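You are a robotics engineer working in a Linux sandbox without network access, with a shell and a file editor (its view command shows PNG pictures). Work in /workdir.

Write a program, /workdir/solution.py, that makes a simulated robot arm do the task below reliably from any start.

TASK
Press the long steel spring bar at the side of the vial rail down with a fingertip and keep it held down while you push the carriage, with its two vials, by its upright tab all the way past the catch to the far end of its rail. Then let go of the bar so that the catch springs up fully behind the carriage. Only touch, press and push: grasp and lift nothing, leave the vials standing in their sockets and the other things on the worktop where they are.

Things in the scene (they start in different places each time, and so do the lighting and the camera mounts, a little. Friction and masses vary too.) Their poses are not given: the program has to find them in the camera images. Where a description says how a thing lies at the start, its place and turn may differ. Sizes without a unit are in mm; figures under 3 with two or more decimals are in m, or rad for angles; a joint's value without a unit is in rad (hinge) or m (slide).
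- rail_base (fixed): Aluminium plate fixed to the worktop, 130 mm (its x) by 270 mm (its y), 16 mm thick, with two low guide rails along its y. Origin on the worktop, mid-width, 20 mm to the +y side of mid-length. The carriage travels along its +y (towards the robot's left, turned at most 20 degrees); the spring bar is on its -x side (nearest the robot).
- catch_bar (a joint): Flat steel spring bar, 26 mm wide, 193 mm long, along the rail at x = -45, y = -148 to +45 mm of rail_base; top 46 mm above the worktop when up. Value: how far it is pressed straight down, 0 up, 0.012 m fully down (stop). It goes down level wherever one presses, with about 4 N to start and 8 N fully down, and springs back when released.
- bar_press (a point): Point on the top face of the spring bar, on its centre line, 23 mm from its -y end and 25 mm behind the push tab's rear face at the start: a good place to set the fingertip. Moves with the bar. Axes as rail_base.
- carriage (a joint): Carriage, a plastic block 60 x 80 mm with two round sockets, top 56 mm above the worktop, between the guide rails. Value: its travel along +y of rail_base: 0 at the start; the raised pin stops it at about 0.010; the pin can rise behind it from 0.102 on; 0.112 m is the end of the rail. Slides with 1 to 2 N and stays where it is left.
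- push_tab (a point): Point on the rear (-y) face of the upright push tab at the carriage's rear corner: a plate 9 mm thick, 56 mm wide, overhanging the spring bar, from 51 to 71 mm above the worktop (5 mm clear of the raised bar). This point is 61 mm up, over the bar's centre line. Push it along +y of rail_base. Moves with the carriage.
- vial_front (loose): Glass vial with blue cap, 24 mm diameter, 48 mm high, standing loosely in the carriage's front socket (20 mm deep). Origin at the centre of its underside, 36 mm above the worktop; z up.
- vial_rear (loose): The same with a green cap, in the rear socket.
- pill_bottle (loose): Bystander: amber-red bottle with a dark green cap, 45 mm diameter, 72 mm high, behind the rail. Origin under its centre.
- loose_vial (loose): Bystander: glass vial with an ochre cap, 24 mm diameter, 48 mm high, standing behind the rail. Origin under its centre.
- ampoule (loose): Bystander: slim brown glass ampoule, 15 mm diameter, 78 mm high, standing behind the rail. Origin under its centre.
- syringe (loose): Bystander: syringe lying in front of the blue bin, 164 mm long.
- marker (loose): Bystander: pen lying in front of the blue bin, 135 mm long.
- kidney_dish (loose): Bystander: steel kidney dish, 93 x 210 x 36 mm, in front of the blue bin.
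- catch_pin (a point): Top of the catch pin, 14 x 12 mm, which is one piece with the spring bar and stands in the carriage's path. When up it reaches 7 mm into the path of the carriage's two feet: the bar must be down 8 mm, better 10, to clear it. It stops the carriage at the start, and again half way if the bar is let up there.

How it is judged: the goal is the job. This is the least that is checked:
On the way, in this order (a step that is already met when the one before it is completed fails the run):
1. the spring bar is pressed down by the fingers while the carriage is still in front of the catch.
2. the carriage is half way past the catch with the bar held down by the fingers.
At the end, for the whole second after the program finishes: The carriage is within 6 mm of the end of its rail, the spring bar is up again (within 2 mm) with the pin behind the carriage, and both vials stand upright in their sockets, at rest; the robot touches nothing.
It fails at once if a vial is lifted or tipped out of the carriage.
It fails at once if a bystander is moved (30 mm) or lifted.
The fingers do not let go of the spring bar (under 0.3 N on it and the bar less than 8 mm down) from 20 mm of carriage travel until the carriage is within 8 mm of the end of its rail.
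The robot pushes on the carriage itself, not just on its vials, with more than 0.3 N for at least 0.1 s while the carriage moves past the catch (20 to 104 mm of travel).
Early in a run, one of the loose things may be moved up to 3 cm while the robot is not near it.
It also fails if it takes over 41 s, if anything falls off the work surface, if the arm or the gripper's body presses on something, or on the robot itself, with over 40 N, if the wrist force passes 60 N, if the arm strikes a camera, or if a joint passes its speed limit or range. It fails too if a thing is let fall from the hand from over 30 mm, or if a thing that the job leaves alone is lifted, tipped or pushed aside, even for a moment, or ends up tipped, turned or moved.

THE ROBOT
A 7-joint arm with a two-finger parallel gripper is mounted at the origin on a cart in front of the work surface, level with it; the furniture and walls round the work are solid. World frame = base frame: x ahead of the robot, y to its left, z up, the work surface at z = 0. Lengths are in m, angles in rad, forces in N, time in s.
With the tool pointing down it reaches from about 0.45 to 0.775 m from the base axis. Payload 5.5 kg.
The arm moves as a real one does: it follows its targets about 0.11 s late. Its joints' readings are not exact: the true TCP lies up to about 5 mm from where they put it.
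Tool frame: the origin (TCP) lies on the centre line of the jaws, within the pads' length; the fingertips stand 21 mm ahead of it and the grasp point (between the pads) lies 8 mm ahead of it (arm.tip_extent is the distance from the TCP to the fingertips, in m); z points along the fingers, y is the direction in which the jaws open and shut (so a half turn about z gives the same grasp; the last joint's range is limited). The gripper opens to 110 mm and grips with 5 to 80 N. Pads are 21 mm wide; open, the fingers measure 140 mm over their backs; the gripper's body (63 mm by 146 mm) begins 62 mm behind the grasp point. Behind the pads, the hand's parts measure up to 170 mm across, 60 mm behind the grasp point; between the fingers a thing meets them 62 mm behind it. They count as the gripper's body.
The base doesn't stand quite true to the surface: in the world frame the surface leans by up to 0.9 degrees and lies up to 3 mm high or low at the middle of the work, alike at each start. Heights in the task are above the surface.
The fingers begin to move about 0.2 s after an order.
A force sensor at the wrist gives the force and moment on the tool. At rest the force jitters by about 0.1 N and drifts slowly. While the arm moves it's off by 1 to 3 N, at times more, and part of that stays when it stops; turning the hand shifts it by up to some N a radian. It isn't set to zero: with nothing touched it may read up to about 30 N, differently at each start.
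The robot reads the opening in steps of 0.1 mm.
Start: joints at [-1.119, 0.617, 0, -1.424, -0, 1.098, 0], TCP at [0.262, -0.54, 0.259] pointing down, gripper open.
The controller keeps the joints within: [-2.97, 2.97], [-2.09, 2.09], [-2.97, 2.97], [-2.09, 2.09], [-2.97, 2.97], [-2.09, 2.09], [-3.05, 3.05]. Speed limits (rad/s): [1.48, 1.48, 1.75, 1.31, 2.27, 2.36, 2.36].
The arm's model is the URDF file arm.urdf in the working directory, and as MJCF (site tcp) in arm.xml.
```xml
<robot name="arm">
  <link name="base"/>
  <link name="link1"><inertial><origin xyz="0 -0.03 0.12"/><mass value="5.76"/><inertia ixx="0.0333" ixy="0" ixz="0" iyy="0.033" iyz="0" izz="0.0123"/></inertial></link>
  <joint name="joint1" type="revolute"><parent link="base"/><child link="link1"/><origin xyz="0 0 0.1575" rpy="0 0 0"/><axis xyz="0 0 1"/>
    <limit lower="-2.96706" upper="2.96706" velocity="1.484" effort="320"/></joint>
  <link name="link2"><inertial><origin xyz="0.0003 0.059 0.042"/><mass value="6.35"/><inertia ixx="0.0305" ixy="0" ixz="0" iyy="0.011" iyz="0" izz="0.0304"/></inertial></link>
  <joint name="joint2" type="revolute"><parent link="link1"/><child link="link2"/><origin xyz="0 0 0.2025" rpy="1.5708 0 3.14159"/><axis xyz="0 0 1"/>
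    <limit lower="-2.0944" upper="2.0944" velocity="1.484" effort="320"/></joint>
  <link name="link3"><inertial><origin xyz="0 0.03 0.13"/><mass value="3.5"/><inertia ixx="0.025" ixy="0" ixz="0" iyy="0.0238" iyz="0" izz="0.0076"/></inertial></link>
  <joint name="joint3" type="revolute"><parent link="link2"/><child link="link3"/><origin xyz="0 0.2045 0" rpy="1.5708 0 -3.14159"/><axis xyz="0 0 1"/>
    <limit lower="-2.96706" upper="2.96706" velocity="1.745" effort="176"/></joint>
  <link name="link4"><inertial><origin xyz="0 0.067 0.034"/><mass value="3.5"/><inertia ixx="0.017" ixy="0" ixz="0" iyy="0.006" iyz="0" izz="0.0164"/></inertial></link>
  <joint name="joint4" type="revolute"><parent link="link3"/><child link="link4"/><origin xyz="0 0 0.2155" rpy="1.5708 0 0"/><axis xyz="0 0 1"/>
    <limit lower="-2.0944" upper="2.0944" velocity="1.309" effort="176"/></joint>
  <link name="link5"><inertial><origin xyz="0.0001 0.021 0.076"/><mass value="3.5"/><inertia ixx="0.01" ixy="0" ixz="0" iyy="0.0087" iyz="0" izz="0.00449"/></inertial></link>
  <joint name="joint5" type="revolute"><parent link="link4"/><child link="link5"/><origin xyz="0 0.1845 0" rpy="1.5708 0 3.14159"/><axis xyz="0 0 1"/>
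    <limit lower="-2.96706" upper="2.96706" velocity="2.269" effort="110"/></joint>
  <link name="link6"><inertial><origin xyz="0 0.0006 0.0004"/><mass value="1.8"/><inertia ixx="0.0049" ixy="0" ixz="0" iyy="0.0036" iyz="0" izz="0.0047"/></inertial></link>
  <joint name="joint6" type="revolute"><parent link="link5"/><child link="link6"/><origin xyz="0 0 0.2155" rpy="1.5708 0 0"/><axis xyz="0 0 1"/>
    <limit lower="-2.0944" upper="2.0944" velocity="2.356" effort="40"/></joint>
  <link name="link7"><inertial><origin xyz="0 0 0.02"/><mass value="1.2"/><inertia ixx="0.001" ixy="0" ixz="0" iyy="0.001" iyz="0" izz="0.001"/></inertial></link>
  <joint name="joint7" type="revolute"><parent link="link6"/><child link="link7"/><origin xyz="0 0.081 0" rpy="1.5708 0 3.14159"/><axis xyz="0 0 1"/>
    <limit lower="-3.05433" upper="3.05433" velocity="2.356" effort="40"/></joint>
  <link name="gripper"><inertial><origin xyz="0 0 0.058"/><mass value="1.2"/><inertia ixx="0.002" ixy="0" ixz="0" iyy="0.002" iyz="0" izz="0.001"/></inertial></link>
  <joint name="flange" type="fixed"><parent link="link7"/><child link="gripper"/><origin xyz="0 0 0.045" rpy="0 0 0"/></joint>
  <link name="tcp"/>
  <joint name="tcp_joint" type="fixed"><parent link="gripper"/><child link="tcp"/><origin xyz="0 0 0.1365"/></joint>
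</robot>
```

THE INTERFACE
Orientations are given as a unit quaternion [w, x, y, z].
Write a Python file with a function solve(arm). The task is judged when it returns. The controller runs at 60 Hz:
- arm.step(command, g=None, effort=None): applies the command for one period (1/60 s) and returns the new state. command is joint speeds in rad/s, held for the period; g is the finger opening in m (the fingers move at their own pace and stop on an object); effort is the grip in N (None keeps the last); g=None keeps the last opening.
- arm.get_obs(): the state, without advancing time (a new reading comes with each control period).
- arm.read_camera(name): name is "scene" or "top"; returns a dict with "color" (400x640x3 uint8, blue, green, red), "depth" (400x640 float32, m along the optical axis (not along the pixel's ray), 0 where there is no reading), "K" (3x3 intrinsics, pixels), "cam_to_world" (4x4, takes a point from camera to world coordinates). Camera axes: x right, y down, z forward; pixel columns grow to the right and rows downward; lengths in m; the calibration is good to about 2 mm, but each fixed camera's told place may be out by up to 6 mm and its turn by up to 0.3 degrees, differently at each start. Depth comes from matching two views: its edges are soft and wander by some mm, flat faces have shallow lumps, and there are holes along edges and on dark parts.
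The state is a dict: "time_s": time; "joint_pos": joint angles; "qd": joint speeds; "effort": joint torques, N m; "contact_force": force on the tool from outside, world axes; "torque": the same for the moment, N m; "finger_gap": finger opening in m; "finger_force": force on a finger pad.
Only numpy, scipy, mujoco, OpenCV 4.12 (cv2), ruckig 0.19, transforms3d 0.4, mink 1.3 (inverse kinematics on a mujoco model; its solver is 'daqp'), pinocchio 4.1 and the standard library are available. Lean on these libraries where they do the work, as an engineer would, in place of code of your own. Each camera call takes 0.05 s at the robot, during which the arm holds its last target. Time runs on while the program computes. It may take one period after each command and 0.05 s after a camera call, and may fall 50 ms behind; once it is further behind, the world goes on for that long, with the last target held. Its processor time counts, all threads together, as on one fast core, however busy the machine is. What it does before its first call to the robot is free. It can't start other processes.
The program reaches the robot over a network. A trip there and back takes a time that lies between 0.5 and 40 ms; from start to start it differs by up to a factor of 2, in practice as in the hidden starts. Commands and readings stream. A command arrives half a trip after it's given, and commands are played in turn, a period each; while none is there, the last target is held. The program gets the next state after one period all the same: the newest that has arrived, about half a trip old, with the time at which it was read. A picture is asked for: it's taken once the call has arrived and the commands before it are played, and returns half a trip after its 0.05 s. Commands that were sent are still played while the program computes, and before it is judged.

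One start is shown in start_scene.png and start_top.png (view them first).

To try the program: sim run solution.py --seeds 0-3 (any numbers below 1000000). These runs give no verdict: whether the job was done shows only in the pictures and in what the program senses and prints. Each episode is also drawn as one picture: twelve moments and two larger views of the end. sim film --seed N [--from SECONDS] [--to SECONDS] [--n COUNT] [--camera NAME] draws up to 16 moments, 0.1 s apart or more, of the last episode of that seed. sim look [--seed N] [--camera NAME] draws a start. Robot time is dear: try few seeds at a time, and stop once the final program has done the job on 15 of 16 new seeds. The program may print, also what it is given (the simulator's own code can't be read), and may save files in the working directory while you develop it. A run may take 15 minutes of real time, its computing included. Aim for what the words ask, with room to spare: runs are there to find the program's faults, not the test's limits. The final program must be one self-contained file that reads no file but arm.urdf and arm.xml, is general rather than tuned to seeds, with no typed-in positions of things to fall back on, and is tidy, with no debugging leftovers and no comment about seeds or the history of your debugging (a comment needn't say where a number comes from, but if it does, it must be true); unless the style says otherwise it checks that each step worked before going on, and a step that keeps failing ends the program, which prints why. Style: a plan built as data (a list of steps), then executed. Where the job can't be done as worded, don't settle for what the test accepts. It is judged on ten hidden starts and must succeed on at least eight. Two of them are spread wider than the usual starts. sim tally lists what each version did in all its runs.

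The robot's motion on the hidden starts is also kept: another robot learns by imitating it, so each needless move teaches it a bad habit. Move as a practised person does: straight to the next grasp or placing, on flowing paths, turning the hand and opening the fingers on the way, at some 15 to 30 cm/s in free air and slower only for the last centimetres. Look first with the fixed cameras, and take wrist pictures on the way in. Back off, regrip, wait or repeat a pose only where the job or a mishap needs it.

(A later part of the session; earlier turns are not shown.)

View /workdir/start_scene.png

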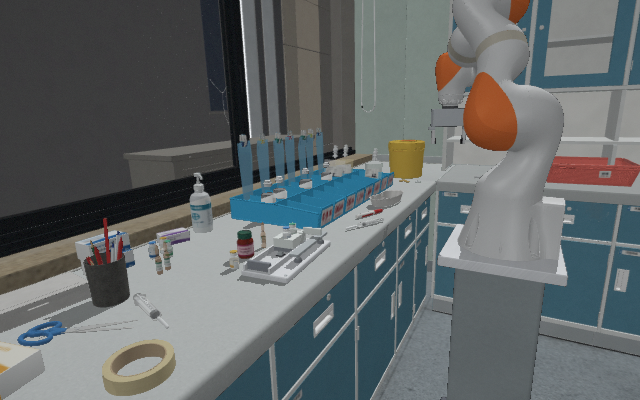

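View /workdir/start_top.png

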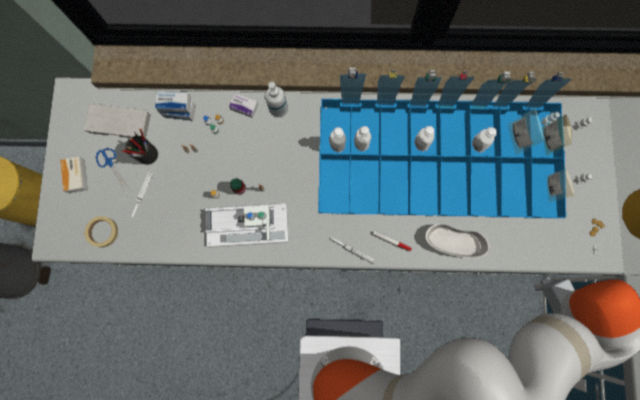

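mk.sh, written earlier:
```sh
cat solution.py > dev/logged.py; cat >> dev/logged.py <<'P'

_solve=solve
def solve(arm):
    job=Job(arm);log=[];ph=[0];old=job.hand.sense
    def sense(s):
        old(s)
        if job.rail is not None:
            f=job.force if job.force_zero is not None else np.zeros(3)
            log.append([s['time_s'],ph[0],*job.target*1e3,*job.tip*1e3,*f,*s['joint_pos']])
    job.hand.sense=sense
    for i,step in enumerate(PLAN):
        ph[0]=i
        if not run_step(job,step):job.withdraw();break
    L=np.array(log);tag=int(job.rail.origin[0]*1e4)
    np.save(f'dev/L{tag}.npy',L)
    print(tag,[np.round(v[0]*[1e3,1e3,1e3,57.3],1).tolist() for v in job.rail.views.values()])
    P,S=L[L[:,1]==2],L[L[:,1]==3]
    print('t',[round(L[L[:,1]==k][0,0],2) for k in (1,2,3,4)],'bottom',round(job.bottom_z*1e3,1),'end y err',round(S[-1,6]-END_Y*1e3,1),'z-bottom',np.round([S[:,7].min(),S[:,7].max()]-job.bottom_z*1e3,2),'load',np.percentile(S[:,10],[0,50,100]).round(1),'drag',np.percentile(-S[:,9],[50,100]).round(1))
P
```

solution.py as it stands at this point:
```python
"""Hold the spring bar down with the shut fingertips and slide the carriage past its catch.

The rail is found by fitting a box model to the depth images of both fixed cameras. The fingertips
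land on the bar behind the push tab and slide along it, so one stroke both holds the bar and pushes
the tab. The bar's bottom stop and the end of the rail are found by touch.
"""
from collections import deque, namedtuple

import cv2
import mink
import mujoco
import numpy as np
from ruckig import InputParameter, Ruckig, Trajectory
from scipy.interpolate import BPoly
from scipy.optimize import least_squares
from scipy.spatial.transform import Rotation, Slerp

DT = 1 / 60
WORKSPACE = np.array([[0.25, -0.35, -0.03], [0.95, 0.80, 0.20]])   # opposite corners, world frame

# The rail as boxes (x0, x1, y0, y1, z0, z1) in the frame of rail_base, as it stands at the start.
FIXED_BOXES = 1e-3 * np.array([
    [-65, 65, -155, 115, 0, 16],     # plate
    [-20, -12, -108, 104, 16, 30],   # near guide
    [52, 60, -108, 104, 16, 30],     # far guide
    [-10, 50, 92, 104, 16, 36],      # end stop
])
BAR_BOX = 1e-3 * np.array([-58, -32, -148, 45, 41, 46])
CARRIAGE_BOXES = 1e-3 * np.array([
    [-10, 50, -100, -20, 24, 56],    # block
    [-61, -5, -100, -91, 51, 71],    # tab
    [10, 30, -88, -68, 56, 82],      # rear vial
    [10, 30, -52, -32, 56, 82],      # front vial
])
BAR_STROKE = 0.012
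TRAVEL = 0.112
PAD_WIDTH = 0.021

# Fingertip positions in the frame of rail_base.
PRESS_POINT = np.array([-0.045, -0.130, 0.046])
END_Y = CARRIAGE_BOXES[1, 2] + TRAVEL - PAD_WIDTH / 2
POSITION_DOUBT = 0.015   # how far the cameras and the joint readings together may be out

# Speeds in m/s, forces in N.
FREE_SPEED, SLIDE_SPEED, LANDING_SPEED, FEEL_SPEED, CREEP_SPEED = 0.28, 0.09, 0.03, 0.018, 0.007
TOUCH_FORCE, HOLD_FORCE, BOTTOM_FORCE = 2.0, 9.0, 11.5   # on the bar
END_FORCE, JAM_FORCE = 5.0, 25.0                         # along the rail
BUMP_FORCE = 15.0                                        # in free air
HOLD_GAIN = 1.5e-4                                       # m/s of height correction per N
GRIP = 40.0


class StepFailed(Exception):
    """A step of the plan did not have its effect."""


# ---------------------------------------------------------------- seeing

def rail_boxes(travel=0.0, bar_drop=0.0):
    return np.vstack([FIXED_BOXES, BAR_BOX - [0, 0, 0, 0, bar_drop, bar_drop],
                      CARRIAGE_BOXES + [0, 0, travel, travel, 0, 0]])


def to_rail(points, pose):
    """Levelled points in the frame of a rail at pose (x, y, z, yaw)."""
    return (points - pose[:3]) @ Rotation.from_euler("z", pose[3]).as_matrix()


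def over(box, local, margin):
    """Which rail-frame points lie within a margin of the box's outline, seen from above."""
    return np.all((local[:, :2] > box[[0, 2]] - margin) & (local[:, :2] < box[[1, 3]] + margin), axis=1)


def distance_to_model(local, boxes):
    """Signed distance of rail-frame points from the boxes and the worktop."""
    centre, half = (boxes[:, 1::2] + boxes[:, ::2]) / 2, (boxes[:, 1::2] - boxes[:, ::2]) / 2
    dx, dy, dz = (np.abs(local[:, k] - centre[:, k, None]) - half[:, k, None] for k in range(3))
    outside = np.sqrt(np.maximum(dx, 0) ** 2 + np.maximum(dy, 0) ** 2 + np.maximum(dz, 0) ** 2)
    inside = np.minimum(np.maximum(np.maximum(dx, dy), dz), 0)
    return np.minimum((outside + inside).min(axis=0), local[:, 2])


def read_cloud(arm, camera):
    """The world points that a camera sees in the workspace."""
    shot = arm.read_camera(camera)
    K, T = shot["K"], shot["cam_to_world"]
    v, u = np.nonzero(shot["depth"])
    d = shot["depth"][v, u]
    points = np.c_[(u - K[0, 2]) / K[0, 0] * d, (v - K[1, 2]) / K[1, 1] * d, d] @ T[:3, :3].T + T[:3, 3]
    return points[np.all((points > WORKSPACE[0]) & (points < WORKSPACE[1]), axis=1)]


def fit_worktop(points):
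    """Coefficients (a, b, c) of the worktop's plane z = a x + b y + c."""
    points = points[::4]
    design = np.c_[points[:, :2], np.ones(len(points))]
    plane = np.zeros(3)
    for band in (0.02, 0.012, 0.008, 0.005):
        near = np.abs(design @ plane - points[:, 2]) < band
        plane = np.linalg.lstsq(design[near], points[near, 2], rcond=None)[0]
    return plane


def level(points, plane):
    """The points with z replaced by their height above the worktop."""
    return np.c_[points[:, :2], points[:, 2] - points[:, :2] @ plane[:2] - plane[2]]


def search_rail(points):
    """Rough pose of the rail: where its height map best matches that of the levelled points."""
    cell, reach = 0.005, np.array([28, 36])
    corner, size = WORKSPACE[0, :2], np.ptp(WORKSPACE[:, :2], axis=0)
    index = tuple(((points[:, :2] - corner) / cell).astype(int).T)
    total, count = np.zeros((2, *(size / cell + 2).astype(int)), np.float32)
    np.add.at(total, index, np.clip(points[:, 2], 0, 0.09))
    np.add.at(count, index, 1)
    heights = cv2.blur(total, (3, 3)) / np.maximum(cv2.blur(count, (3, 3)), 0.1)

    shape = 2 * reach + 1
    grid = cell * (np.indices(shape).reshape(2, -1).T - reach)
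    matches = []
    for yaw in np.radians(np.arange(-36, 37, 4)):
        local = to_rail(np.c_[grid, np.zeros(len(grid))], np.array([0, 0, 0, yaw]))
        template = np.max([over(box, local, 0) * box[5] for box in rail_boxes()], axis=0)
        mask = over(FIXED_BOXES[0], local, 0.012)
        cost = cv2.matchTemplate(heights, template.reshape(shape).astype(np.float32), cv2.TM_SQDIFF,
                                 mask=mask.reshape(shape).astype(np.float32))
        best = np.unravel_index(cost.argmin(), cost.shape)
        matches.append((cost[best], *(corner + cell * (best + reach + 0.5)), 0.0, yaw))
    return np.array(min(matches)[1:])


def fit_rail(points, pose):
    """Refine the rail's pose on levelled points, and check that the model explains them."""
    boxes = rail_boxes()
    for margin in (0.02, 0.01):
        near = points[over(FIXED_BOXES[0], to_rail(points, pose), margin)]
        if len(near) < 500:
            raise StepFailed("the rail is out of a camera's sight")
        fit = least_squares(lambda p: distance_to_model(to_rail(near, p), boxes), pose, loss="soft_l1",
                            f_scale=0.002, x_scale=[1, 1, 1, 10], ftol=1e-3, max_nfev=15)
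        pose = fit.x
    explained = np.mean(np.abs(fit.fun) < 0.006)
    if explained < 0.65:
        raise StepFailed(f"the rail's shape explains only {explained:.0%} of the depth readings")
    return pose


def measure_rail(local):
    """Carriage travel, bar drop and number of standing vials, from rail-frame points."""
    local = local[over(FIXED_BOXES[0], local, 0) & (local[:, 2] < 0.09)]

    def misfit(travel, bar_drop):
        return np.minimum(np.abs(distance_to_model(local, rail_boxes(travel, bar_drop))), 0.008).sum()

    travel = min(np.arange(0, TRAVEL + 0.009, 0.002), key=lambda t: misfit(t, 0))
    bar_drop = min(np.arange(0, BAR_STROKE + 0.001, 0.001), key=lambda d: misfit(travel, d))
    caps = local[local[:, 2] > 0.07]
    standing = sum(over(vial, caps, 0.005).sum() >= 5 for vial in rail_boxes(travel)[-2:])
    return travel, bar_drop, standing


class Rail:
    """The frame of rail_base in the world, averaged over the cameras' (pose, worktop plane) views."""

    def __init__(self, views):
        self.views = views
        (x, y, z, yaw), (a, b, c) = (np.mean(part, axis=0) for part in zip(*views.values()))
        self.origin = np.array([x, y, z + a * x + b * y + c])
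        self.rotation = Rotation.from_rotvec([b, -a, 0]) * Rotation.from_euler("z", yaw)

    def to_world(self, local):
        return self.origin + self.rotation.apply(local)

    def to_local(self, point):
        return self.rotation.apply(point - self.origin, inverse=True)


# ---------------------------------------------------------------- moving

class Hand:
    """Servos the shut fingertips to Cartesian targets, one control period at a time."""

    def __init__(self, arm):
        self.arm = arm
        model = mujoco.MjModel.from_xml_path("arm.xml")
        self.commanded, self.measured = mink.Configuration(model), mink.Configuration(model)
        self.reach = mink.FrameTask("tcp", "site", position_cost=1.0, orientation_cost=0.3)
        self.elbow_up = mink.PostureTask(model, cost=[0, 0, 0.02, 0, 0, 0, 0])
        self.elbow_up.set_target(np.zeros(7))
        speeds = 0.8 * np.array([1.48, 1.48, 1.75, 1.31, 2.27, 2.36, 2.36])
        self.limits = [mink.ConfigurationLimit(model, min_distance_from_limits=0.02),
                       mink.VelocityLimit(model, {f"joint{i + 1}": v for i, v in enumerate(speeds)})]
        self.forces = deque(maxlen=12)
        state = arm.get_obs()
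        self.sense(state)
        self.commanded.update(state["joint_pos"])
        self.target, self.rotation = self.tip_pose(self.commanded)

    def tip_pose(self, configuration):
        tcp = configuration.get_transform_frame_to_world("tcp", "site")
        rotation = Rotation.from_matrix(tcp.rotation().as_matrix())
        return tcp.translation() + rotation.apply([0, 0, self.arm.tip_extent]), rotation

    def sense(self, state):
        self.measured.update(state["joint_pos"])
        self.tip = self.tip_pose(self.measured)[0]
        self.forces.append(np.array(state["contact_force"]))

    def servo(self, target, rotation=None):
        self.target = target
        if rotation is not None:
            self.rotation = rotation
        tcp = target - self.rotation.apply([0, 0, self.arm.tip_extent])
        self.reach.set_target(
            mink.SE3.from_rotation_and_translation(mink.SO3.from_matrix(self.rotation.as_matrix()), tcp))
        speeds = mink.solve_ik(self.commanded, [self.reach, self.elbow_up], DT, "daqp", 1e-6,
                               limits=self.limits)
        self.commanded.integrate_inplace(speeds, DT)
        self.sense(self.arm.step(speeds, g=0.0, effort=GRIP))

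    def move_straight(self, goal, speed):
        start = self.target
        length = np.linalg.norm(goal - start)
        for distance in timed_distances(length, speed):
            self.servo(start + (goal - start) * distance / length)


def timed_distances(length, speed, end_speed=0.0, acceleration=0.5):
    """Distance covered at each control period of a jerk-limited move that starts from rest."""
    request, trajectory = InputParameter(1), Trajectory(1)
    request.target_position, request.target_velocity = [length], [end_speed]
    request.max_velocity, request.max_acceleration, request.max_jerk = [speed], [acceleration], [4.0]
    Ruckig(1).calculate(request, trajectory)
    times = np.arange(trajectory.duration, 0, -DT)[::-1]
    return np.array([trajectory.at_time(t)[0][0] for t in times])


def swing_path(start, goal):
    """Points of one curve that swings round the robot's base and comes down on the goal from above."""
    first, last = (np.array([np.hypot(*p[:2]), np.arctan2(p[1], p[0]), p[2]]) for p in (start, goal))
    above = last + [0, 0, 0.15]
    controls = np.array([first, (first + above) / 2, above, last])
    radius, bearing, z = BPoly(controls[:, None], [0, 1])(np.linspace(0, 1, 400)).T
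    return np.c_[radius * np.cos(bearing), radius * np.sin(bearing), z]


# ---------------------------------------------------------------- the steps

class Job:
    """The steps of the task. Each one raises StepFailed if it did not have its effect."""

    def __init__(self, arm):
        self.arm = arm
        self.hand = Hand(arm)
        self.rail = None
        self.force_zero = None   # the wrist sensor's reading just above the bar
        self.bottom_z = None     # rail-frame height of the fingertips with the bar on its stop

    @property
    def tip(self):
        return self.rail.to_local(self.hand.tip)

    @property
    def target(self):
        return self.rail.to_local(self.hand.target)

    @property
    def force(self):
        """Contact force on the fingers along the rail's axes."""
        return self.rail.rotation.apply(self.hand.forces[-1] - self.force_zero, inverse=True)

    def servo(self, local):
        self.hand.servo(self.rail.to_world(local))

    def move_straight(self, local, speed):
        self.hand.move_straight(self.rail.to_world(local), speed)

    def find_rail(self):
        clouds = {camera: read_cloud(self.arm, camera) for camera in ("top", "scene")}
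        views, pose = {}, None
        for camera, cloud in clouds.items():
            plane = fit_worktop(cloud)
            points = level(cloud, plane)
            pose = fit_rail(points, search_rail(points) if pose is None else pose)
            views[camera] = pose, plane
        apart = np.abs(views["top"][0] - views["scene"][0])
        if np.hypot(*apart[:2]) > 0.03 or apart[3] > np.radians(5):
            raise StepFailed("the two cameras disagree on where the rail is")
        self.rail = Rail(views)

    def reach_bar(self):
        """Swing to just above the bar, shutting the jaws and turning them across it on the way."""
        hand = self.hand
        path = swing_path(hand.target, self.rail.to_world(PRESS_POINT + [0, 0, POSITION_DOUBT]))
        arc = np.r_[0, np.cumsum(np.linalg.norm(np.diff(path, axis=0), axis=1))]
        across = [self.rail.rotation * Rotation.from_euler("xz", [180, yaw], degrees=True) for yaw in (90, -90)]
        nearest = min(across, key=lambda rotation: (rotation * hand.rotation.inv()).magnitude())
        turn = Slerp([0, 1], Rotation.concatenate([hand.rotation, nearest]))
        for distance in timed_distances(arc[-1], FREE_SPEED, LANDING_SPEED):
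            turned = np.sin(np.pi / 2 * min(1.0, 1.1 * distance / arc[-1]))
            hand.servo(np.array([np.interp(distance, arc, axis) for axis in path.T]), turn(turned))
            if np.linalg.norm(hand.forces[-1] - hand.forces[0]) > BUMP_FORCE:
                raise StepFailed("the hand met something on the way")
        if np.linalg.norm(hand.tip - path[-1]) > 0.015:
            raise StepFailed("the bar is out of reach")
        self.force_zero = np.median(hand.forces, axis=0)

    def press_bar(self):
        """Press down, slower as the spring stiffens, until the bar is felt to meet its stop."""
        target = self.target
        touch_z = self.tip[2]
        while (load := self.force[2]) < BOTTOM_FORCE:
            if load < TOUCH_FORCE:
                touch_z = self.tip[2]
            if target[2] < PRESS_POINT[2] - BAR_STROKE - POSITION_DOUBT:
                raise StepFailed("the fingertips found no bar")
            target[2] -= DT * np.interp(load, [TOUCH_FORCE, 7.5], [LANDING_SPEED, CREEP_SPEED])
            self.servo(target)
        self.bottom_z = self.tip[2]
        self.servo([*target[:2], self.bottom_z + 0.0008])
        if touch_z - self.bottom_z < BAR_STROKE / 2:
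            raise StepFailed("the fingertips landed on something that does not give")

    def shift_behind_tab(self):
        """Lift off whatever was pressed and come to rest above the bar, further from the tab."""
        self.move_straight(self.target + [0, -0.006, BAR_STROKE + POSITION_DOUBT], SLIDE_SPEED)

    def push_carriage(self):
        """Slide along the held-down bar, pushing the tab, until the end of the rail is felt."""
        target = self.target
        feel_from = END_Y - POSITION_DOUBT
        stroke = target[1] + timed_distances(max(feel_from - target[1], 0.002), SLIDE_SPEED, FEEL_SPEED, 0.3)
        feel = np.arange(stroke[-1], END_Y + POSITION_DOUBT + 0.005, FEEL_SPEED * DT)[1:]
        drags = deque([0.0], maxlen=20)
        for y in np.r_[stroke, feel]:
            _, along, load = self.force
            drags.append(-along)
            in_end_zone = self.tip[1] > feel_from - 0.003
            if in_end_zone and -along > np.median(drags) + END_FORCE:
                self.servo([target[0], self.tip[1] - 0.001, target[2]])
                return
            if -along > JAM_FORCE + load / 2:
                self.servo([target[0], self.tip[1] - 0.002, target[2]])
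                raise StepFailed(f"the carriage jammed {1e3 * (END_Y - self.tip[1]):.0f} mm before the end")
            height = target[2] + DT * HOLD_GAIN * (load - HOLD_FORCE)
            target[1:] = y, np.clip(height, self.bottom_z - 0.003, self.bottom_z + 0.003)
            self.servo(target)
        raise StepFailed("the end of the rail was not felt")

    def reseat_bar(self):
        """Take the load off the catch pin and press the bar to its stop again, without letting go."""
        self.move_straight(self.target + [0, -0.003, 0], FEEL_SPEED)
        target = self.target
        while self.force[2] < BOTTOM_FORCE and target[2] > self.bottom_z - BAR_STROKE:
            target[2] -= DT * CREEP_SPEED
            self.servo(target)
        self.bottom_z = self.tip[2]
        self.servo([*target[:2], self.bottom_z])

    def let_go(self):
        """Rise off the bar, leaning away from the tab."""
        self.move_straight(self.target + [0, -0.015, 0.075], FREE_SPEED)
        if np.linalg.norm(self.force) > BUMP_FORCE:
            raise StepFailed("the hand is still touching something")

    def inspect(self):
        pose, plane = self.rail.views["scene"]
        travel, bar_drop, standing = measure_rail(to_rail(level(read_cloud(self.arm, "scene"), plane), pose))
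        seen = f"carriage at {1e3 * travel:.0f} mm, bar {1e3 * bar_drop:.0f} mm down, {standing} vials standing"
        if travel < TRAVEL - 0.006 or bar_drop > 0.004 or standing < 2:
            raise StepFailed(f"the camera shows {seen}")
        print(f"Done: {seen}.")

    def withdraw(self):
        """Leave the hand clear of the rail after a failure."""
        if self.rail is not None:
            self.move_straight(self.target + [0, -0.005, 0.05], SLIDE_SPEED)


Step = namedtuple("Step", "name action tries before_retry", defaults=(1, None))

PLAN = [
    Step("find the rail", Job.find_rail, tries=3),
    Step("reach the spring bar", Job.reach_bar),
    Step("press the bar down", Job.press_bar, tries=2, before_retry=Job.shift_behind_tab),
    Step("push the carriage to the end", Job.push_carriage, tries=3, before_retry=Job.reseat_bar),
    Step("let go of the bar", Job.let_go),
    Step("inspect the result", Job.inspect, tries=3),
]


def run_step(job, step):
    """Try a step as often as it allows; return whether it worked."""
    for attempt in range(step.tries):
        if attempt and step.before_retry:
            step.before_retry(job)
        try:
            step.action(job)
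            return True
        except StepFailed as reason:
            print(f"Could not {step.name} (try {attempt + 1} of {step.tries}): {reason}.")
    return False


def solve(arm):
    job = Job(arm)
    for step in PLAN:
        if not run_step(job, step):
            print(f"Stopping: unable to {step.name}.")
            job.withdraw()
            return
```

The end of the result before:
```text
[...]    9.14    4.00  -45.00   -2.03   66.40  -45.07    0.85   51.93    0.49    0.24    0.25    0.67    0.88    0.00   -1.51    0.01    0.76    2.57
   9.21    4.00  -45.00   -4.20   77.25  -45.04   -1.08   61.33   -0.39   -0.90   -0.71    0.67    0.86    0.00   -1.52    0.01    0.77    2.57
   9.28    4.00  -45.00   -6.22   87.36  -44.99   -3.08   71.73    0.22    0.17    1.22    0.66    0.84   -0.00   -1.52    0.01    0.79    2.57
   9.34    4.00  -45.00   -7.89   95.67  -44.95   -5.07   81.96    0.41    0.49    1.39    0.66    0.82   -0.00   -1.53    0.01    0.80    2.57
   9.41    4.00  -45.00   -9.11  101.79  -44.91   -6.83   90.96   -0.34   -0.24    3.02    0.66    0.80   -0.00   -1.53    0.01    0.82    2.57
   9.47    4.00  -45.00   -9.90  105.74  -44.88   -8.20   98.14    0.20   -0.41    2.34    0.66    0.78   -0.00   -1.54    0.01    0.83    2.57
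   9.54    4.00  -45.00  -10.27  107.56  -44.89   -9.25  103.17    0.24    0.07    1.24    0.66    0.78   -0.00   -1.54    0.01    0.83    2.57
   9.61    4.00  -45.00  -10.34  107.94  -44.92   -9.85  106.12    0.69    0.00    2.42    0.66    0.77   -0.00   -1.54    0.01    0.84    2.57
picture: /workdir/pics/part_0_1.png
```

```bash
cd /workdir; python - <<'E'
s=open('solution.py').read()
def rep(a,b):
    global s
    assert s.count(a)==1,a
    s=s.replace(a,b)
rep("2.0, 9.0, 11.5   #","2.0, 9.0, 13.0   #")
rep("= 5.0, 25.0 ","= 8.0, 18.0 ")
rep("bar_drop > 0.004","bar_drop > BAR_STROKE / 2 - 0.001")
rep("bar_drop > BAR_STROKE / 2 - 0.001","bar_drop > 0.005")
a=s.index("    def press_bar(self):");b=s.index("    def push_carriage")
s=s[:a]+'''    def press_to_stop(self):
        """Press down, slower as the load grows, until a hard stop is felt; return the stroke under load."""
        target = self.target
        touch_z = self.tip[2]
        while (load := self.force[2]) < BOTTOM_FORCE:
            if load < TOUCH_FORCE:
                touch_z = self.tip[2]
            if target[2] < PRESS_POINT[2] - BAR_STROKE - POSITION_DOUBT:
                raise StepFailed("the fingertips found no bar")
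            target[2] -= DT * np.interp(load, [TOUCH_FORCE, SPRING_FORCE], [LANDING_SPEED, CREEP_SPEED])
            self.servo(target)
        self.bottom_z = self.tip[2]
        self.servo([*target[:2], self.bottom_z + STOP_CLEARANCE])
        return touch_z - self.bottom_z

    def press_bar(self):
        if self.press_to_stop() < BAR_STROKE / 2:
            raise StepFailed("the fingertips landed on something that does not give")

    def lift_and_zero(self):
        """Go back above the bar and take the wrist sensor's zero afresh."""
        self.move_straight(PRESS_POINT + [0, 0, POSITION_DOUBT], LANDING_SPEED)
        self.force_zero = np.median(self.hand.forces, axis=0)

'''+s[b:]
a=s.index("        target = self.target\n        while self.force[2] < BOTTOM");b=s.index("\n    def let_go")
s=s[:a]+"        self.press_to_stop()\n"+s[b:]
rep("Job.shift_behind_tab","Job.lift_and_zero")
rep("""TOUCH_FORCE, HOLD_FORCE, BOTTOM_FORCE = 2.0, 9.0, 13.0   # on the bar
END_FORCE, JAM_FORCE = 8.0, 18.0                         # along the rail
BUMP_FORCE = 15.0                                        # in free air
HOLD_GAIN = 1.5e-4                                       # m/s of height correction per N
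""","""TOUCH_FORCE, SPRING_FORCE, HOLD_FORCE, BOTTOM_FORCE = 2.0, 7.5, 9.0, 13.0   # on the bar
END_FORCE, JAM_FORCE = 8.0, 18.0   # along the rail
BUMP_FORCE = 15.0                  # in free air
HOLD_GAIN = 1.5e-4                 # m/s of height correction per N
""")
rep("may be out\n","may be out\nSTOP_CLEARANCE = 0.0008  # the bar is held this far above its stop, which keeps the friction low\n")
rep('''        """Leave the hand clear of the rail after a failure."""
        if self.rail is not None:
            self.move_straight(self.target + [0, -0.005, 0.05], SLIDE_SPEED)
''','''        """Leave the hand clear of whatever it touches after a failure."""
        self.move_straight(self.target + [0, -0.005, 0.05], SLIDE_SPEED)
''')
a=s.index("Step = namedtuple")
s=s[:a]+'''Step = namedtuple("Step", "name action tries before_retry on_failure", defaults=(1, None, None))

PLAN = [
    Step("find the rail", Job.find_rail, tries=3),
    Step("reach the spring bar", Job.reach_bar, on_failure=Job.withdraw),
    Step("press the bar down", Job.press_bar, tries=2, before_retry=Job.lift_and_zero, on_failure=Job.withdraw),
    Step("push the carriage to the end", Job.push_carriage, tries=3, before_retry=Job.reseat_bar,
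         on_failure=Job.withdraw),
    Step("let go of the bar", Job.let_go, on_failure=Job.withdraw),
    Step("confirm the result", Job.inspect, tries=3),
]


def run_step(job, step):
    """Try a step as often as it allows; return whether it worked."""
    for attempt in range(step.tries):
        try:
            if attempt and step.before_retry:
                step.before_retry(job)
            step.action(job)
            return True
        except StepFailed as reason:
            print(f"Could not {step.name} (try {attempt + 1} of {step.tries}): {reason}.")
    if step.on_failure:
        step.on_failure(job)
    return False


def solve(arm):
    job = Job(arm)
    for step in PLAN:
        if not run_step(job, step):
            print(f"Stopping: unable to {step.name}.")
            return
'''
open('solution.py','w').write(s)
E
sed -i 's/job.withdraw();break/break/' dev/mk.sh; sh dev/mk.sh
(cat dev/logged.py; echo "PRESS_POINT[0]+=0.011") > dev/xp.py
(cat dev/logged.py; echo "PRESS_POINT[0]-=0.011") > dev/xm.py
(cat dev/logged.py; cat <<'E'
def bad(job):
    job.press_bar();job.bottom_z+=.007;job.move_straight(job.target+[0,0,.007],.03)
PLAN[2]=Step('bad',bad)
E
) > dev/jam.py
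sim run dev/xp.py --seeds 3-3; sim run dev/xm.py --seeds 3-3; sim run dev/jam.py --seeds 4-4
```

```text
seed 3: ran (10.87 s, 0.18 s of it while the program computed)
  peaks (forces smoothed over 0.04 s; joint_speed as a share of its limit): {'wrist_N': 25.16, 'joint_speed': 0.32}
  printed:
    Done: carriage at 112 mm, bar 1 mm down, 2 vials standing.
    5433 [[541.0, 372.0, -1.6, 4.6], [545.8, 379.9, 0.2, 4.6]]
    t [np.float64(0.3), np.float64(4.4), np.float64(5.92), np.float64(8.6)] bottom 34.4 end y err 1.1 z-bottom [-0.13  1.39] load [ 7.3  9.9 16.8] drag [10.5 24.4]
seed 3 drawn, picture: /workdir/pics/film_10_3.png
1 run
seed 3: ran (10.82 s, 0.12 s of it while the program computed)
  peaks (forces smoothed over 0.04 s; joint_speed as a share of its limit): {'wrist_N': 25.39, 'joint_speed': 0.33}
  printed:
    Done: carriage at 112 mm, bar 2 mm down, 2 vials standing.
    5433 [[541.0, 372.0, -1.6, 4.6], [545.8, 379.9, 0.2, 4.6]]
    t [np.float64(0.24), np.float64(4.31), np.float64(5.84), np.float64(8.56)] bottom 34.3 end y err 1.8 z-bottom [-0.11  1.47] load [ 7.7  9.9 18.5] drag [11. 25.]
seed 3 drawn, picture: /workdir/pics/film_11_3.png
1 run
seed 4: stopped at 7.00 s: the force at the wrist passed 60 N (7.0 s, 0.12 s of it while the program computed)
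  peaks (forces smoothed over 0.04 s; joint_speed as a share of its limit): {'wrist_N': 61.95, 'joint_speed': 0.36}
  printed:
    Could not push the carriage to the end (try 1 of 3): the carriage jammed 98 mm before the end.
seed 4 drawn, picture: /workdir/pics/film_12_4.png
1 run
```

```bash
cd /workdir; sed -i 's/= 0.28, 0.09, 0.03/= 0.28, 0.06, 0.03/; s/JAM_FORCE = 8.0, 18.0/JAM_FORCE = 8.0, 20.0/; s| > JAM_FORCE + load / 2:| > JAM_FORCE:|; s/self.tip\[1\] - 0.002, target/self.tip[1] - 0.004, target/' solution.py
python - <<'E'
s=open('solution.py').read()
s=s.replace("self.target + [0, -0.003, 0], FEEL_SPEED","self.target + [0, -0.002, 0], FEEL_SPEED")
open('solution.py','w').write(s)
E
sh dev/mk.sh; (cat dev/logged.py; tail -3 dev/jam.py) > dev/jam2.py; sim run dev/jam2.py --seeds 4-4
```

```text
seed 4: ran (13.57 s, 0.12 s of it while the program computed)
  peaks (forces smoothed over 0.04 s; joint_speed as a share of its limit): {'wrist_N': 44.84, 'joint_speed': 0.36}
  printed:
    Could not push the carriage to the end (try 1 of 3): the carriage jammed 99 mm before the end.
    Done: carriage at 110 mm, bar 3 mm down, 2 vials standing.
    5429 [[537.9, 321.7, 0.5, -15.8], [548.0, 320.6, 0.4, -16.6]]
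    t [np.float64(0.23), np.float64(4.15), np.float64(6.3), np.float64(11.3)] bottom 33.4 end y err 2.0 z-bottom [-0.1   7.67] load [ 5.6  9.1 37.6] drag [ 7.4 48.2]
seed 4 drawn, picture: /workdir/pics/film_13_4.png
1 run
```

```bash
cd /workdir; sim run solution.py --seeds 100-107 --film
```

```text
seed 100: ran (11.83 s, 0.2 s of it while the program computed)
  peaks (forces smoothed over 0.04 s; joint_speed as a share of its limit): {'wrist_N': 26.8, 'joint_speed': 0.36}
  printed:
    Done: carriage at 112 mm, bar 1 mm down, 2 vials standing.
seed 101: ran (11.08 s, 0.23 s of it while the program computed)
  peaks (forces smoothed over 0.04 s; joint_speed as a share of its limit): {'wrist_N': 24.35, 'joint_speed': 0.35}
  printed:
    Done: carriage at 112 mm, bar 0 mm down, 2 vials standing.
seed 102: ran (11.07 s, 0.23 s of it while the program computed)
  peaks (forces smoothed over 0.04 s; joint_speed as a share of its limit): {'wrist_N': 20.93, 'joint_speed': 0.32}
  printed:
    Done: carriage at 110 mm, bar 4 mm down, 2 vials standing.
seed 103: ran (11.3 s, 0.3 s of it while the program computed)
  peaks (forces smoothed over 0.04 s; joint_speed as a share of its limit): {'wrist_N': 22.36, 'joint_speed': 0.31}
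  printed:
    Done: carriage at 112 mm, bar 2 mm down, 2 vials standing.
seed 104: ran (11.21 s, 0.28 s of it while the program computed)
  peaks (forces smoothed over 0.04 s; joint_speed as a share of its limit): {'wrist_N': 25.03, 'joint_speed': 0.35}
  printed:
    Done: carriage at 112 mm, bar 3 mm down, 2 vials standing.
seed 105: ran (11.42 s, 0.29 s of it while the program computed)
  peaks (forces smoothed over 0.04 s; joint_speed as a share of its limit): {'wrist_N': 24.66, 'joint_speed': 0.34}
  printed:
    Done: carriage at 112 mm, bar 2 mm down, 2 vials standing.
seed 106: ran (11.65 s, 0.28 s of it while the program computed)
  peaks (forces smoothed over 0.04 s; joint_speed as a share of its limit): {'wrist_N': 25.42, 'joint_speed': 0.32}
  printed:
    Done: carriage at 112 mm, bar 2 mm down, 2 vials standing.
seed 107: ran (11.24 s, 0.31 s of it while the program computed)
  peaks (forces smoothed over 0.04 s; joint_speed as a share of its limit): {'wrist_N': 23.51, 'joint_speed': 0.35}
  printed:
    Done: carriage at 112 mm, bar 0 mm down, 2 vials standing.
seed 100 drawn, picture: /workdir/pics/film_21_100.png
seed 101 drawn, picture: /workdir/pics/film_21_101.png
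seed 102 drawn, picture: /workdir/pics/film_21_102.png
seed 103 drawn, picture: /workdir/pics/film_21_103.png
seed 104 drawn, picture: /workdir/pics/film_21_104.png
seed 105 drawn, picture: /workdir/pics/film_21_105.png
seed 106 drawn, picture: /workdir/pics/film_21_106.png
seed 107 drawn, picture: /workdir/pics/film_21_107.png
8 run
```

```bash
cd /workdir; sim run solution.py --seeds 108-115 --film | grep -v drawn; rm dev/L*.npy; sim run dev/logged.py --seeds 102-102 | grep -v drawn; python - <<'E'
import numpy as np,glob,cv2
L=np.load(glob.glob('dev/L*.npy')[0])
P,R=L[L[:,1]==2],L[L[:,1]==4]
i=np.argmax(P[:,10]>2.5);print('touch z,F',P[i-2:i+2][:,[7,10]].round(1).tolist())
i=np.argmax(R[:,10]<1.5);print('release z,F',R[i-4:i+2][:,[7,10]].round(1).tolist())
T=[]
for s in range(100,116):
    f=[f for f in sorted(glob.glob(f'pics/film_*_{s}.png'))][0]
    im=cv2.resize(cv2.imread(f)[860:1010,740:940],None,fx=2.4,fy=2.4,interpolation=cv2.INTER_CUBIC);cv2.putText(im,str(s),(5,25),0,.8,(0,255,255),2);T.append(im)
cv2.imwrite('dev/a.png',np.vstack([np.hstack(T[i:i+4]) for i in range(0,16,4)]))
E
```

View /workdir/dev/a.png

```text
seed 108: ran (11.72 s, 0.31 s of it while the program computed)
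  peaks (forces smoothed over 0.04 s; joint_speed as a share of its limit): {'wrist_N': 24.94, 'joint_speed': 0.32}
  printed:
    Done: carriage at 112 mm, bar 2 mm down, 2 vials standing.
seed 109: ran (11.32 s, 0.32 s of it while the program computed)
  peaks (forces smoothed over 0.04 s; joint_speed as a share of its limit): {'wrist_N': 24.05, 'joint_speed': 0.37}
  printed:
    Done: carriage at 110 mm, bar 2 mm down, 2 vials standing.
seed 110: ran (11.77 s, 0.34 s of it while the program computed)
  peaks (forces smoothed over 0.04 s; joint_speed as a share of its limit): {'wrist_N': 23.96, 'joint_speed': 0.32}
  printed:
    Done: carriage at 110 mm, bar 2 mm down, 2 vials standing.
seed 111: ran (11.85 s, 0.3 s of it while the program computed)
  peaks (forces smoothed over 0.04 s; joint_speed as a share of its limit): {'wrist_N': 22.57, 'joint_speed': 0.32}
  printed:
    Done: carriage at 112 mm, bar 3 mm down, 2 vials standing.
seed 112: ran (11.13 s, 0.2 s of it while the program computed)
  peaks (forces smoothed over 0.04 s; joint_speed as a share of its limit): {'wrist_N': 27.58, 'joint_speed': 0.37}
  printed:
    Done: carriage at 110 mm, bar 2 mm down, 2 vials standing.
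seed 113: ran (11.19 s, 0.19 s of it while the program computed)
  peaks (forces smoothed over 0.04 s; joint_speed as a share of its limit): {'wrist_N': 22.27, 'joint_speed': 0.32}
  printed:
    Done: carriage at 112 mm, bar 3 mm down, 2 vials standing.
seed 114: ran (10.87 s, 0.21 s of it while the program computed)
  peaks (forces smoothed over 0.04 s; joint_speed as a share of its limit): {'wrist_N': 23.13, 'joint_speed': 0.33}
  printed:
    Done: carriage at 112 mm, bar 4 mm down, 2 vials standing.
seed 115: ran (11.75 s, 0.22 s of it while the program computed)
  peaks (forces smoothed over 0.04 s; joint_speed as a share of its limit): {'wrist_N': 22.26, 'joint_speed': 0.31}
  printed:
    Done: carriage at 112 mm, bar 2 mm down, 2 vials standing.
8 run
seed 102: ran (11.07 s, 0.23 s of it while the program computed)
  peaks (forces smoothed over 0.04 s; joint_speed as a share of its limit): {'wrist_N': 20.93, 'joint_speed': 0.32}
  printed:
    Done: carriage at 110 mm, bar 4 mm down, 2 vials standing.
    6156 [[618.2, 331.2, 0.3, -7.9], [613.1, 325.5, 1.0, -7.4]]
    t [np.float64(0.34), np.float64(4.31), np.float64(5.66), np.float64(8.81)] bottom 36.6 end y err 0.0 z-bottom [-0.1   0.98] load [ 6.9  8.2 17.9] drag [ 8.5 21. ]
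1 run
touch z,F [[49.6, 0.3], [49.0, 0.2], [48.6, 3.6], [48.1, 3.5]]
release z,F [[44.3, 4.3], [45.6, 3.8], [47.0, 3.2], [48.6, 2.7], [50.2, -0.5], [52.0, -1.0]]
```

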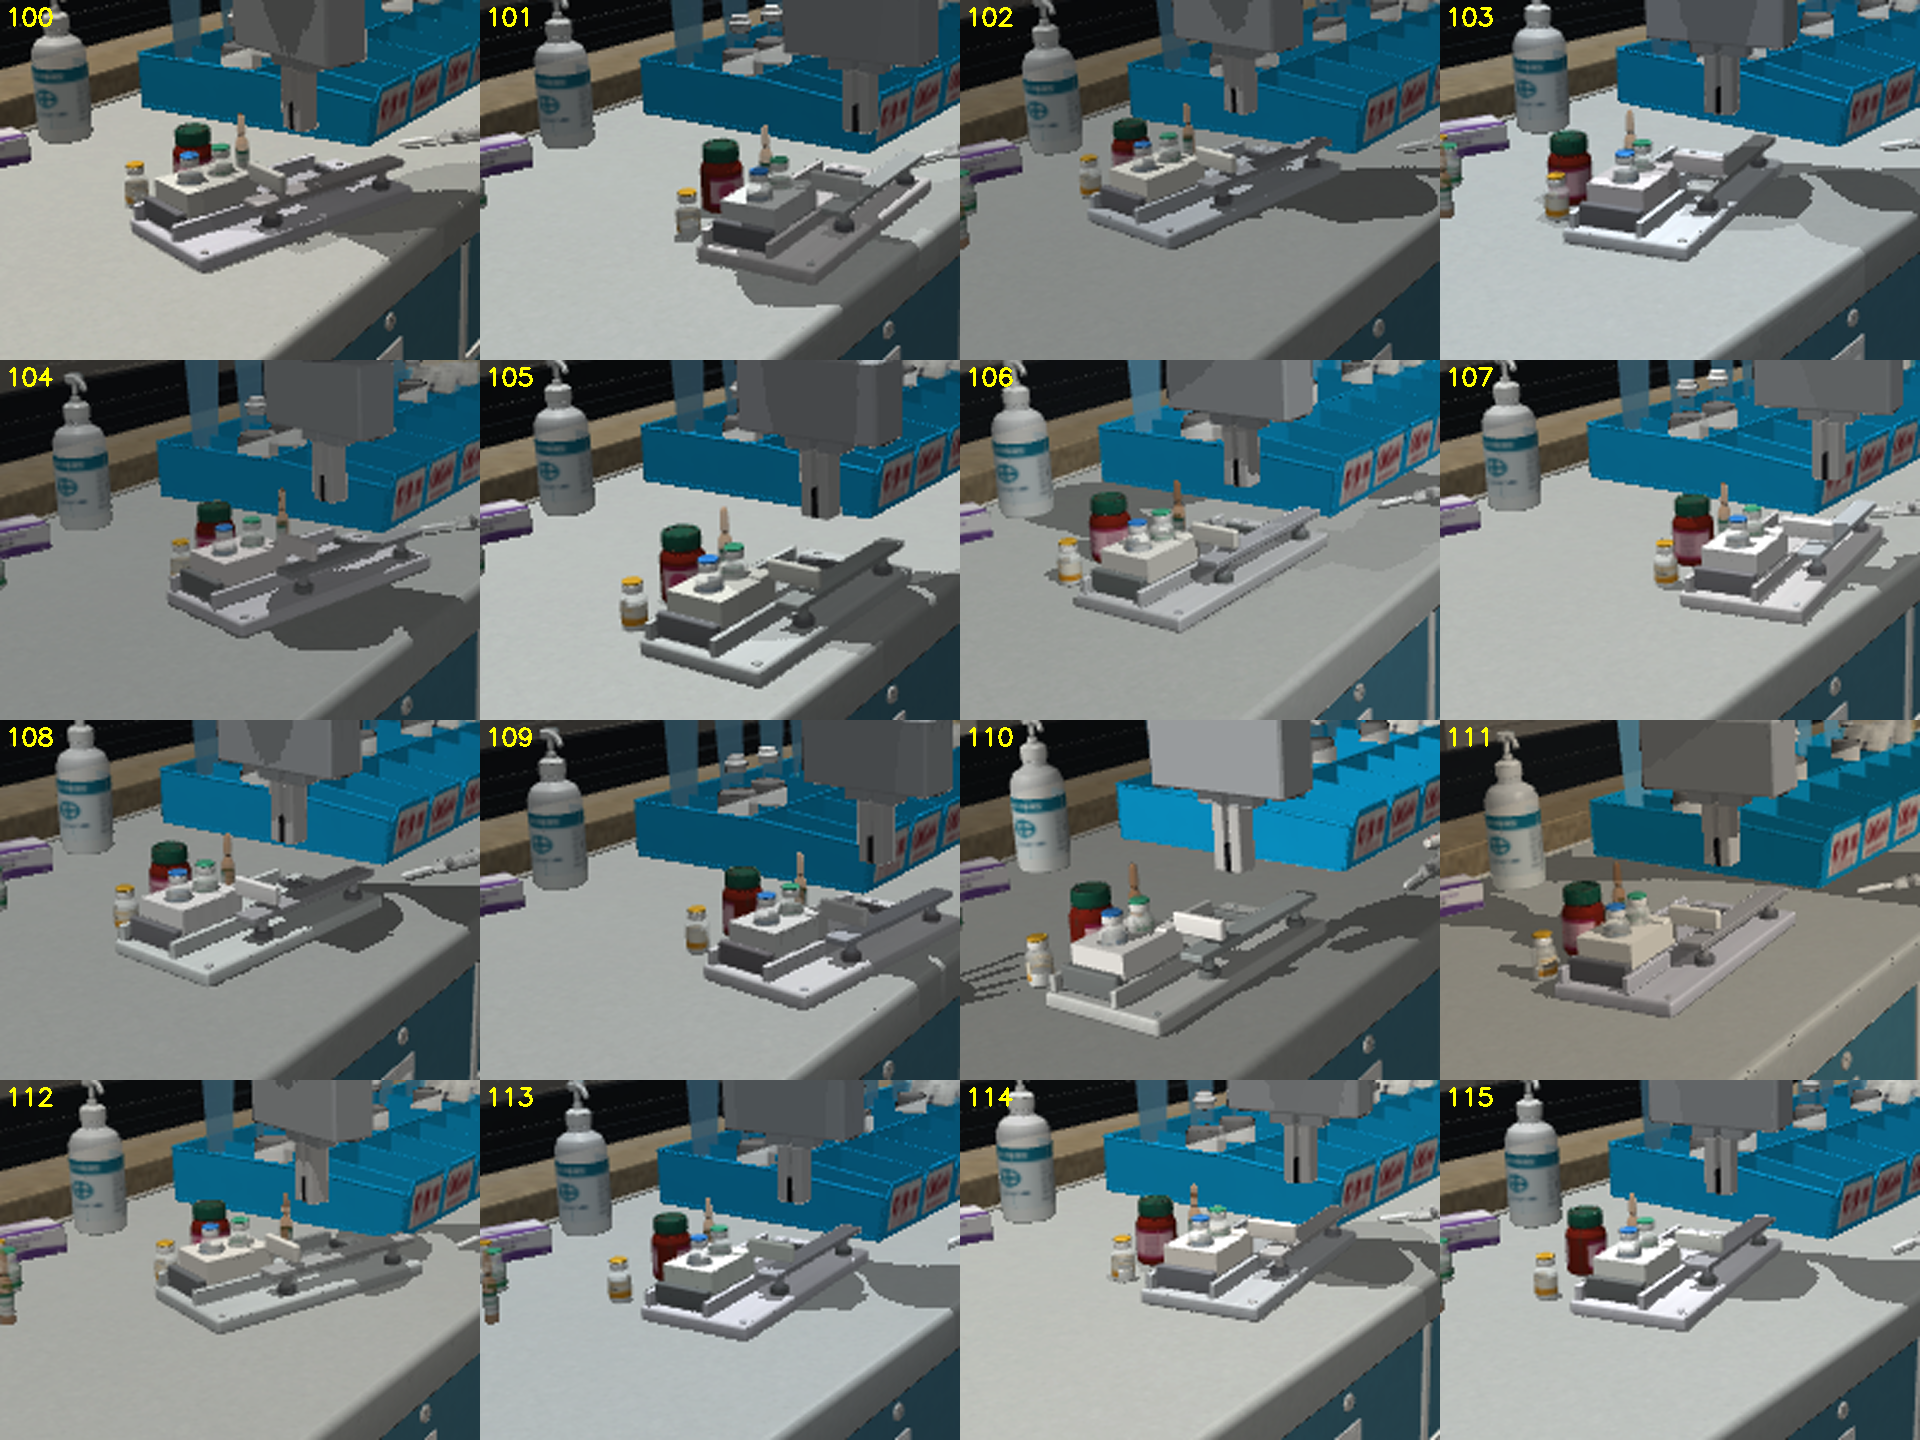

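```bash
cd /workdir; sim tally; sed -n 36,58p solution.py; sed -n '/def press_to_stop/,$p' solution.py
```

```text
version 1, dev/grab.py: 6 runs, on seeds 0-5; peak wrist force 0 N, highest fall 0 mm, largest shift of a thing to be left alone 0 mm
version 2, dev/probe.py: 1 runs, on seeds 2; peak wrist force 42 N, highest fall 0 mm, largest shift of a thing to be left alone 0 mm
version 3, dev/logged.py: 2 runs, on seeds 0-1; peak wrist force 22 N, highest fall 0 mm, largest shift of a thing to be left alone 0 mm
version 4, dev/xp.py: 1 runs, on seeds 3; peak wrist force 25 N, highest fall 0 mm, largest shift of a thing to be left alone 0 mm
version 5, dev/xm.py: 1 runs, on seeds 3; peak wrist force 25 N, highest fall 0 mm, largest shift of a thing to be left alone 0 mm
version 6, dev/jam.py: 1 runs, on seeds 4; peak wrist force 62 N, highest fall 0 mm, largest shift of a thing to be left alone 0 mm
version 7, dev/jam2.py: 1 runs, on seeds 4; peak wrist force 45 N, highest fall 0 mm, largest shift of a thing to be left alone 0 mm
version 8, solution.py as it stands: 16 runs, on seeds 100-115; peak wrist force 28 N, highest fall 0 mm, largest shift of a thing to be left alone 0 mm
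version 9, dev/logged.py: 1 runs, on seeds 102; peak wrist force 21 N, highest fall 0 mm, largest shift of a thing to be left alone 0 mm
TRAVEL = 0.112
PAD_WIDTH = 0.021

# Fingertip positions in the frame of rail_base.
PRESS_POINT = np.array([-0.045, -0.130, 0.046])
END_Y = CARRIAGE_BOXES[1, 2] + TRAVEL - PAD_WIDTH / 2
POSITION_DOUBT = 0.015   # how far the cameras and the joint readings together may be out
STOP_CLEARANCE = 0.0008  # the bar is held this far above its stop, which keeps the friction low

# Speeds in m/s, forces in N.
FREE_SPEED, SLIDE_SPEED, LANDING_SPEED, FEEL_SPEED, CREEP_SPEED = 0.28, 0.06, 0.03, 0.018, 0.007
TOUCH_FORCE, SPRING_FORCE, HOLD_FORCE, BOTTOM_FORCE = 2.0, 7.5, 9.0, 13.0   # on the bar
END_FORCE, JAM_FORCE = 8.0, 20.0   # along the rail
BUMP_FORCE = 15.0                  # in free air
HOLD_GAIN = 1.5e-4                 # m/s of height correction per N
GRIP = 40.0


class StepFailed(Exception):
    """A step of the plan did not have its effect."""


# ---------------------------------------------------------------- seeing
    def press_to_stop(self):
        """Press down, slower as the load grows, until a hard stop is felt; return the stroke under load."""
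        target = self.target
        touch_z = self.tip[2]
        while (load := self.force[2]) < BOTTOM_FORCE:
            if load < TOUCH_FORCE:
                touch_z = self.tip[2]
            if target[2] < PRESS_POINT[2] - BAR_STROKE - POSITION_DOUBT:
                raise StepFailed("the fingertips found no bar")
            target[2] -= DT * np.interp(load, [TOUCH_FORCE, SPRING_FORCE], [LANDING_SPEED, CREEP_SPEED])
            self.servo(target)
        self.bottom_z = self.tip[2]
        self.servo([*target[:2], self.bottom_z + STOP_CLEARANCE])
        return touch_z - self.bottom_z

    def press_bar(self):
        if self.press_to_stop() < BAR_STROKE / 2:
            raise StepFailed("the fingertips landed on something that does not give")

    def lift_and_zero(self):
        """Go back above the bar and take the wrist sensor's zero afresh."""
        self.move_straight(PRESS_POINT + [0, 0, POSITION_DOUBT], LANDING_SPEED)
        self.force_zero = np.median(self.hand.forces, axis=0)

    def push_carriage(self):
        """Slide along the held-down bar, pushing the tab, until the end of the rail is felt."""
        target = self.target
        feel_from = END_Y - POSITION_DOUBT
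        stroke = target[1] + timed_distances(max(feel_from - target[1], 0.002), SLIDE_SPEED, FEEL_SPEED, 0.3)
        feel = np.arange(stroke[-1], END_Y + POSITION_DOUBT + 0.005, FEEL_SPEED * DT)[1:]
        drags = deque([0.0], maxlen=20)
        for y in np.r_[stroke, feel]:
            _, along, load = self.force
            drags.append(-along)
            in_end_zone = self.tip[1] > feel_from - 0.003
            if in_end_zone and -along > np.median(drags) + END_FORCE:
                self.servo([target[0], self.tip[1] - 0.001, target[2]])
                return
            if -along > JAM_FORCE:
                self.servo([target[0], self.tip[1] - 0.004, target[2]])
                raise StepFailed(f"the carriage jammed {1e3 * (END_Y - self.tip[1]):.0f} mm before the end")
            height = target[2] + DT * HOLD_GAIN * (load - HOLD_FORCE)
            target[1:] = y, np.clip(height, self.bottom_z - 0.003, self.bottom_z + 0.003)
            self.servo(target)
        raise StepFailed("the end of the rail was not felt")

    def reseat_bar(self):
        """Take the load off the catch pin and press the bar to its stop again, without letting go."""
        self.move_straight(self.target + [0, -0.002, 0], FEEL_SPEED)
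        self.press_to_stop()

    def let_go(self):
        """Rise off the bar, leaning away from the tab."""
        self.move_straight(self.target + [0, -0.015, 0.075], FREE_SPEED)
        if np.linalg.norm(self.force) > BUMP_FORCE:
            raise StepFailed("the hand is still touching something")

    def inspect(self):
        pose, plane = self.rail.views["scene"]
        travel, bar_drop, standing = measure_rail(to_rail(level(read_cloud(self.arm, "scene"), plane), pose))
        seen = f"carriage at {1e3 * travel:.0f} mm, bar {1e3 * bar_drop:.0f} mm down, {standing} vials standing"
        if travel < TRAVEL - 0.006 or bar_drop > 0.005 or standing < 2:
            raise StepFailed(f"the camera shows {seen}")
        print(f"Done: {seen}.")

    def withdraw(self):
        """Leave the hand clear of whatever it touches after a failure."""
        self.move_straight(self.target + [0, -0.005, 0.05], SLIDE_SPEED)


Step = namedtuple("Step", "name action tries before_retry on_failure", defaults=(1, None, None))

PLAN = [
    Step("find the rail", Job.find_rail, tries=3),
    Step("reach the spring bar", Job.reach_bar, on_failure=Job.withdraw),
    Step("press the bar down", Job.press_bar, tries=2, before_retry=Job.lift_and_zero, on_failure=Job.withdraw),
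    Step("push the carriage to the end", Job.push_carriage, tries=3, before_retry=Job.reseat_bar,
         on_failure=Job.withdraw),
    Step("let go of the bar", Job.let_go, on_failure=Job.withdraw),
    Step("confirm the result", Job.inspect, tries=3),
]


def run_step(job, step):
    """Try a step as often as it allows; return whether it worked."""
    for attempt in range(step.tries):
        try:
            if attempt and step.before_retry:
                step.before_retry(job)
            step.action(job)
            return True
        except StepFailed as reason:
            print(f"Could not {step.name} (try {attempt + 1} of {step.tries}): {reason}.")
    if step.on_failure:
        step.on_failure(job)
    return False


def solve(arm):
    job = Job(arm)
    for step in PLAN:
        if not run_step(job, step):
            print(f"Stopping: unable to {step.name}.")
            return
```

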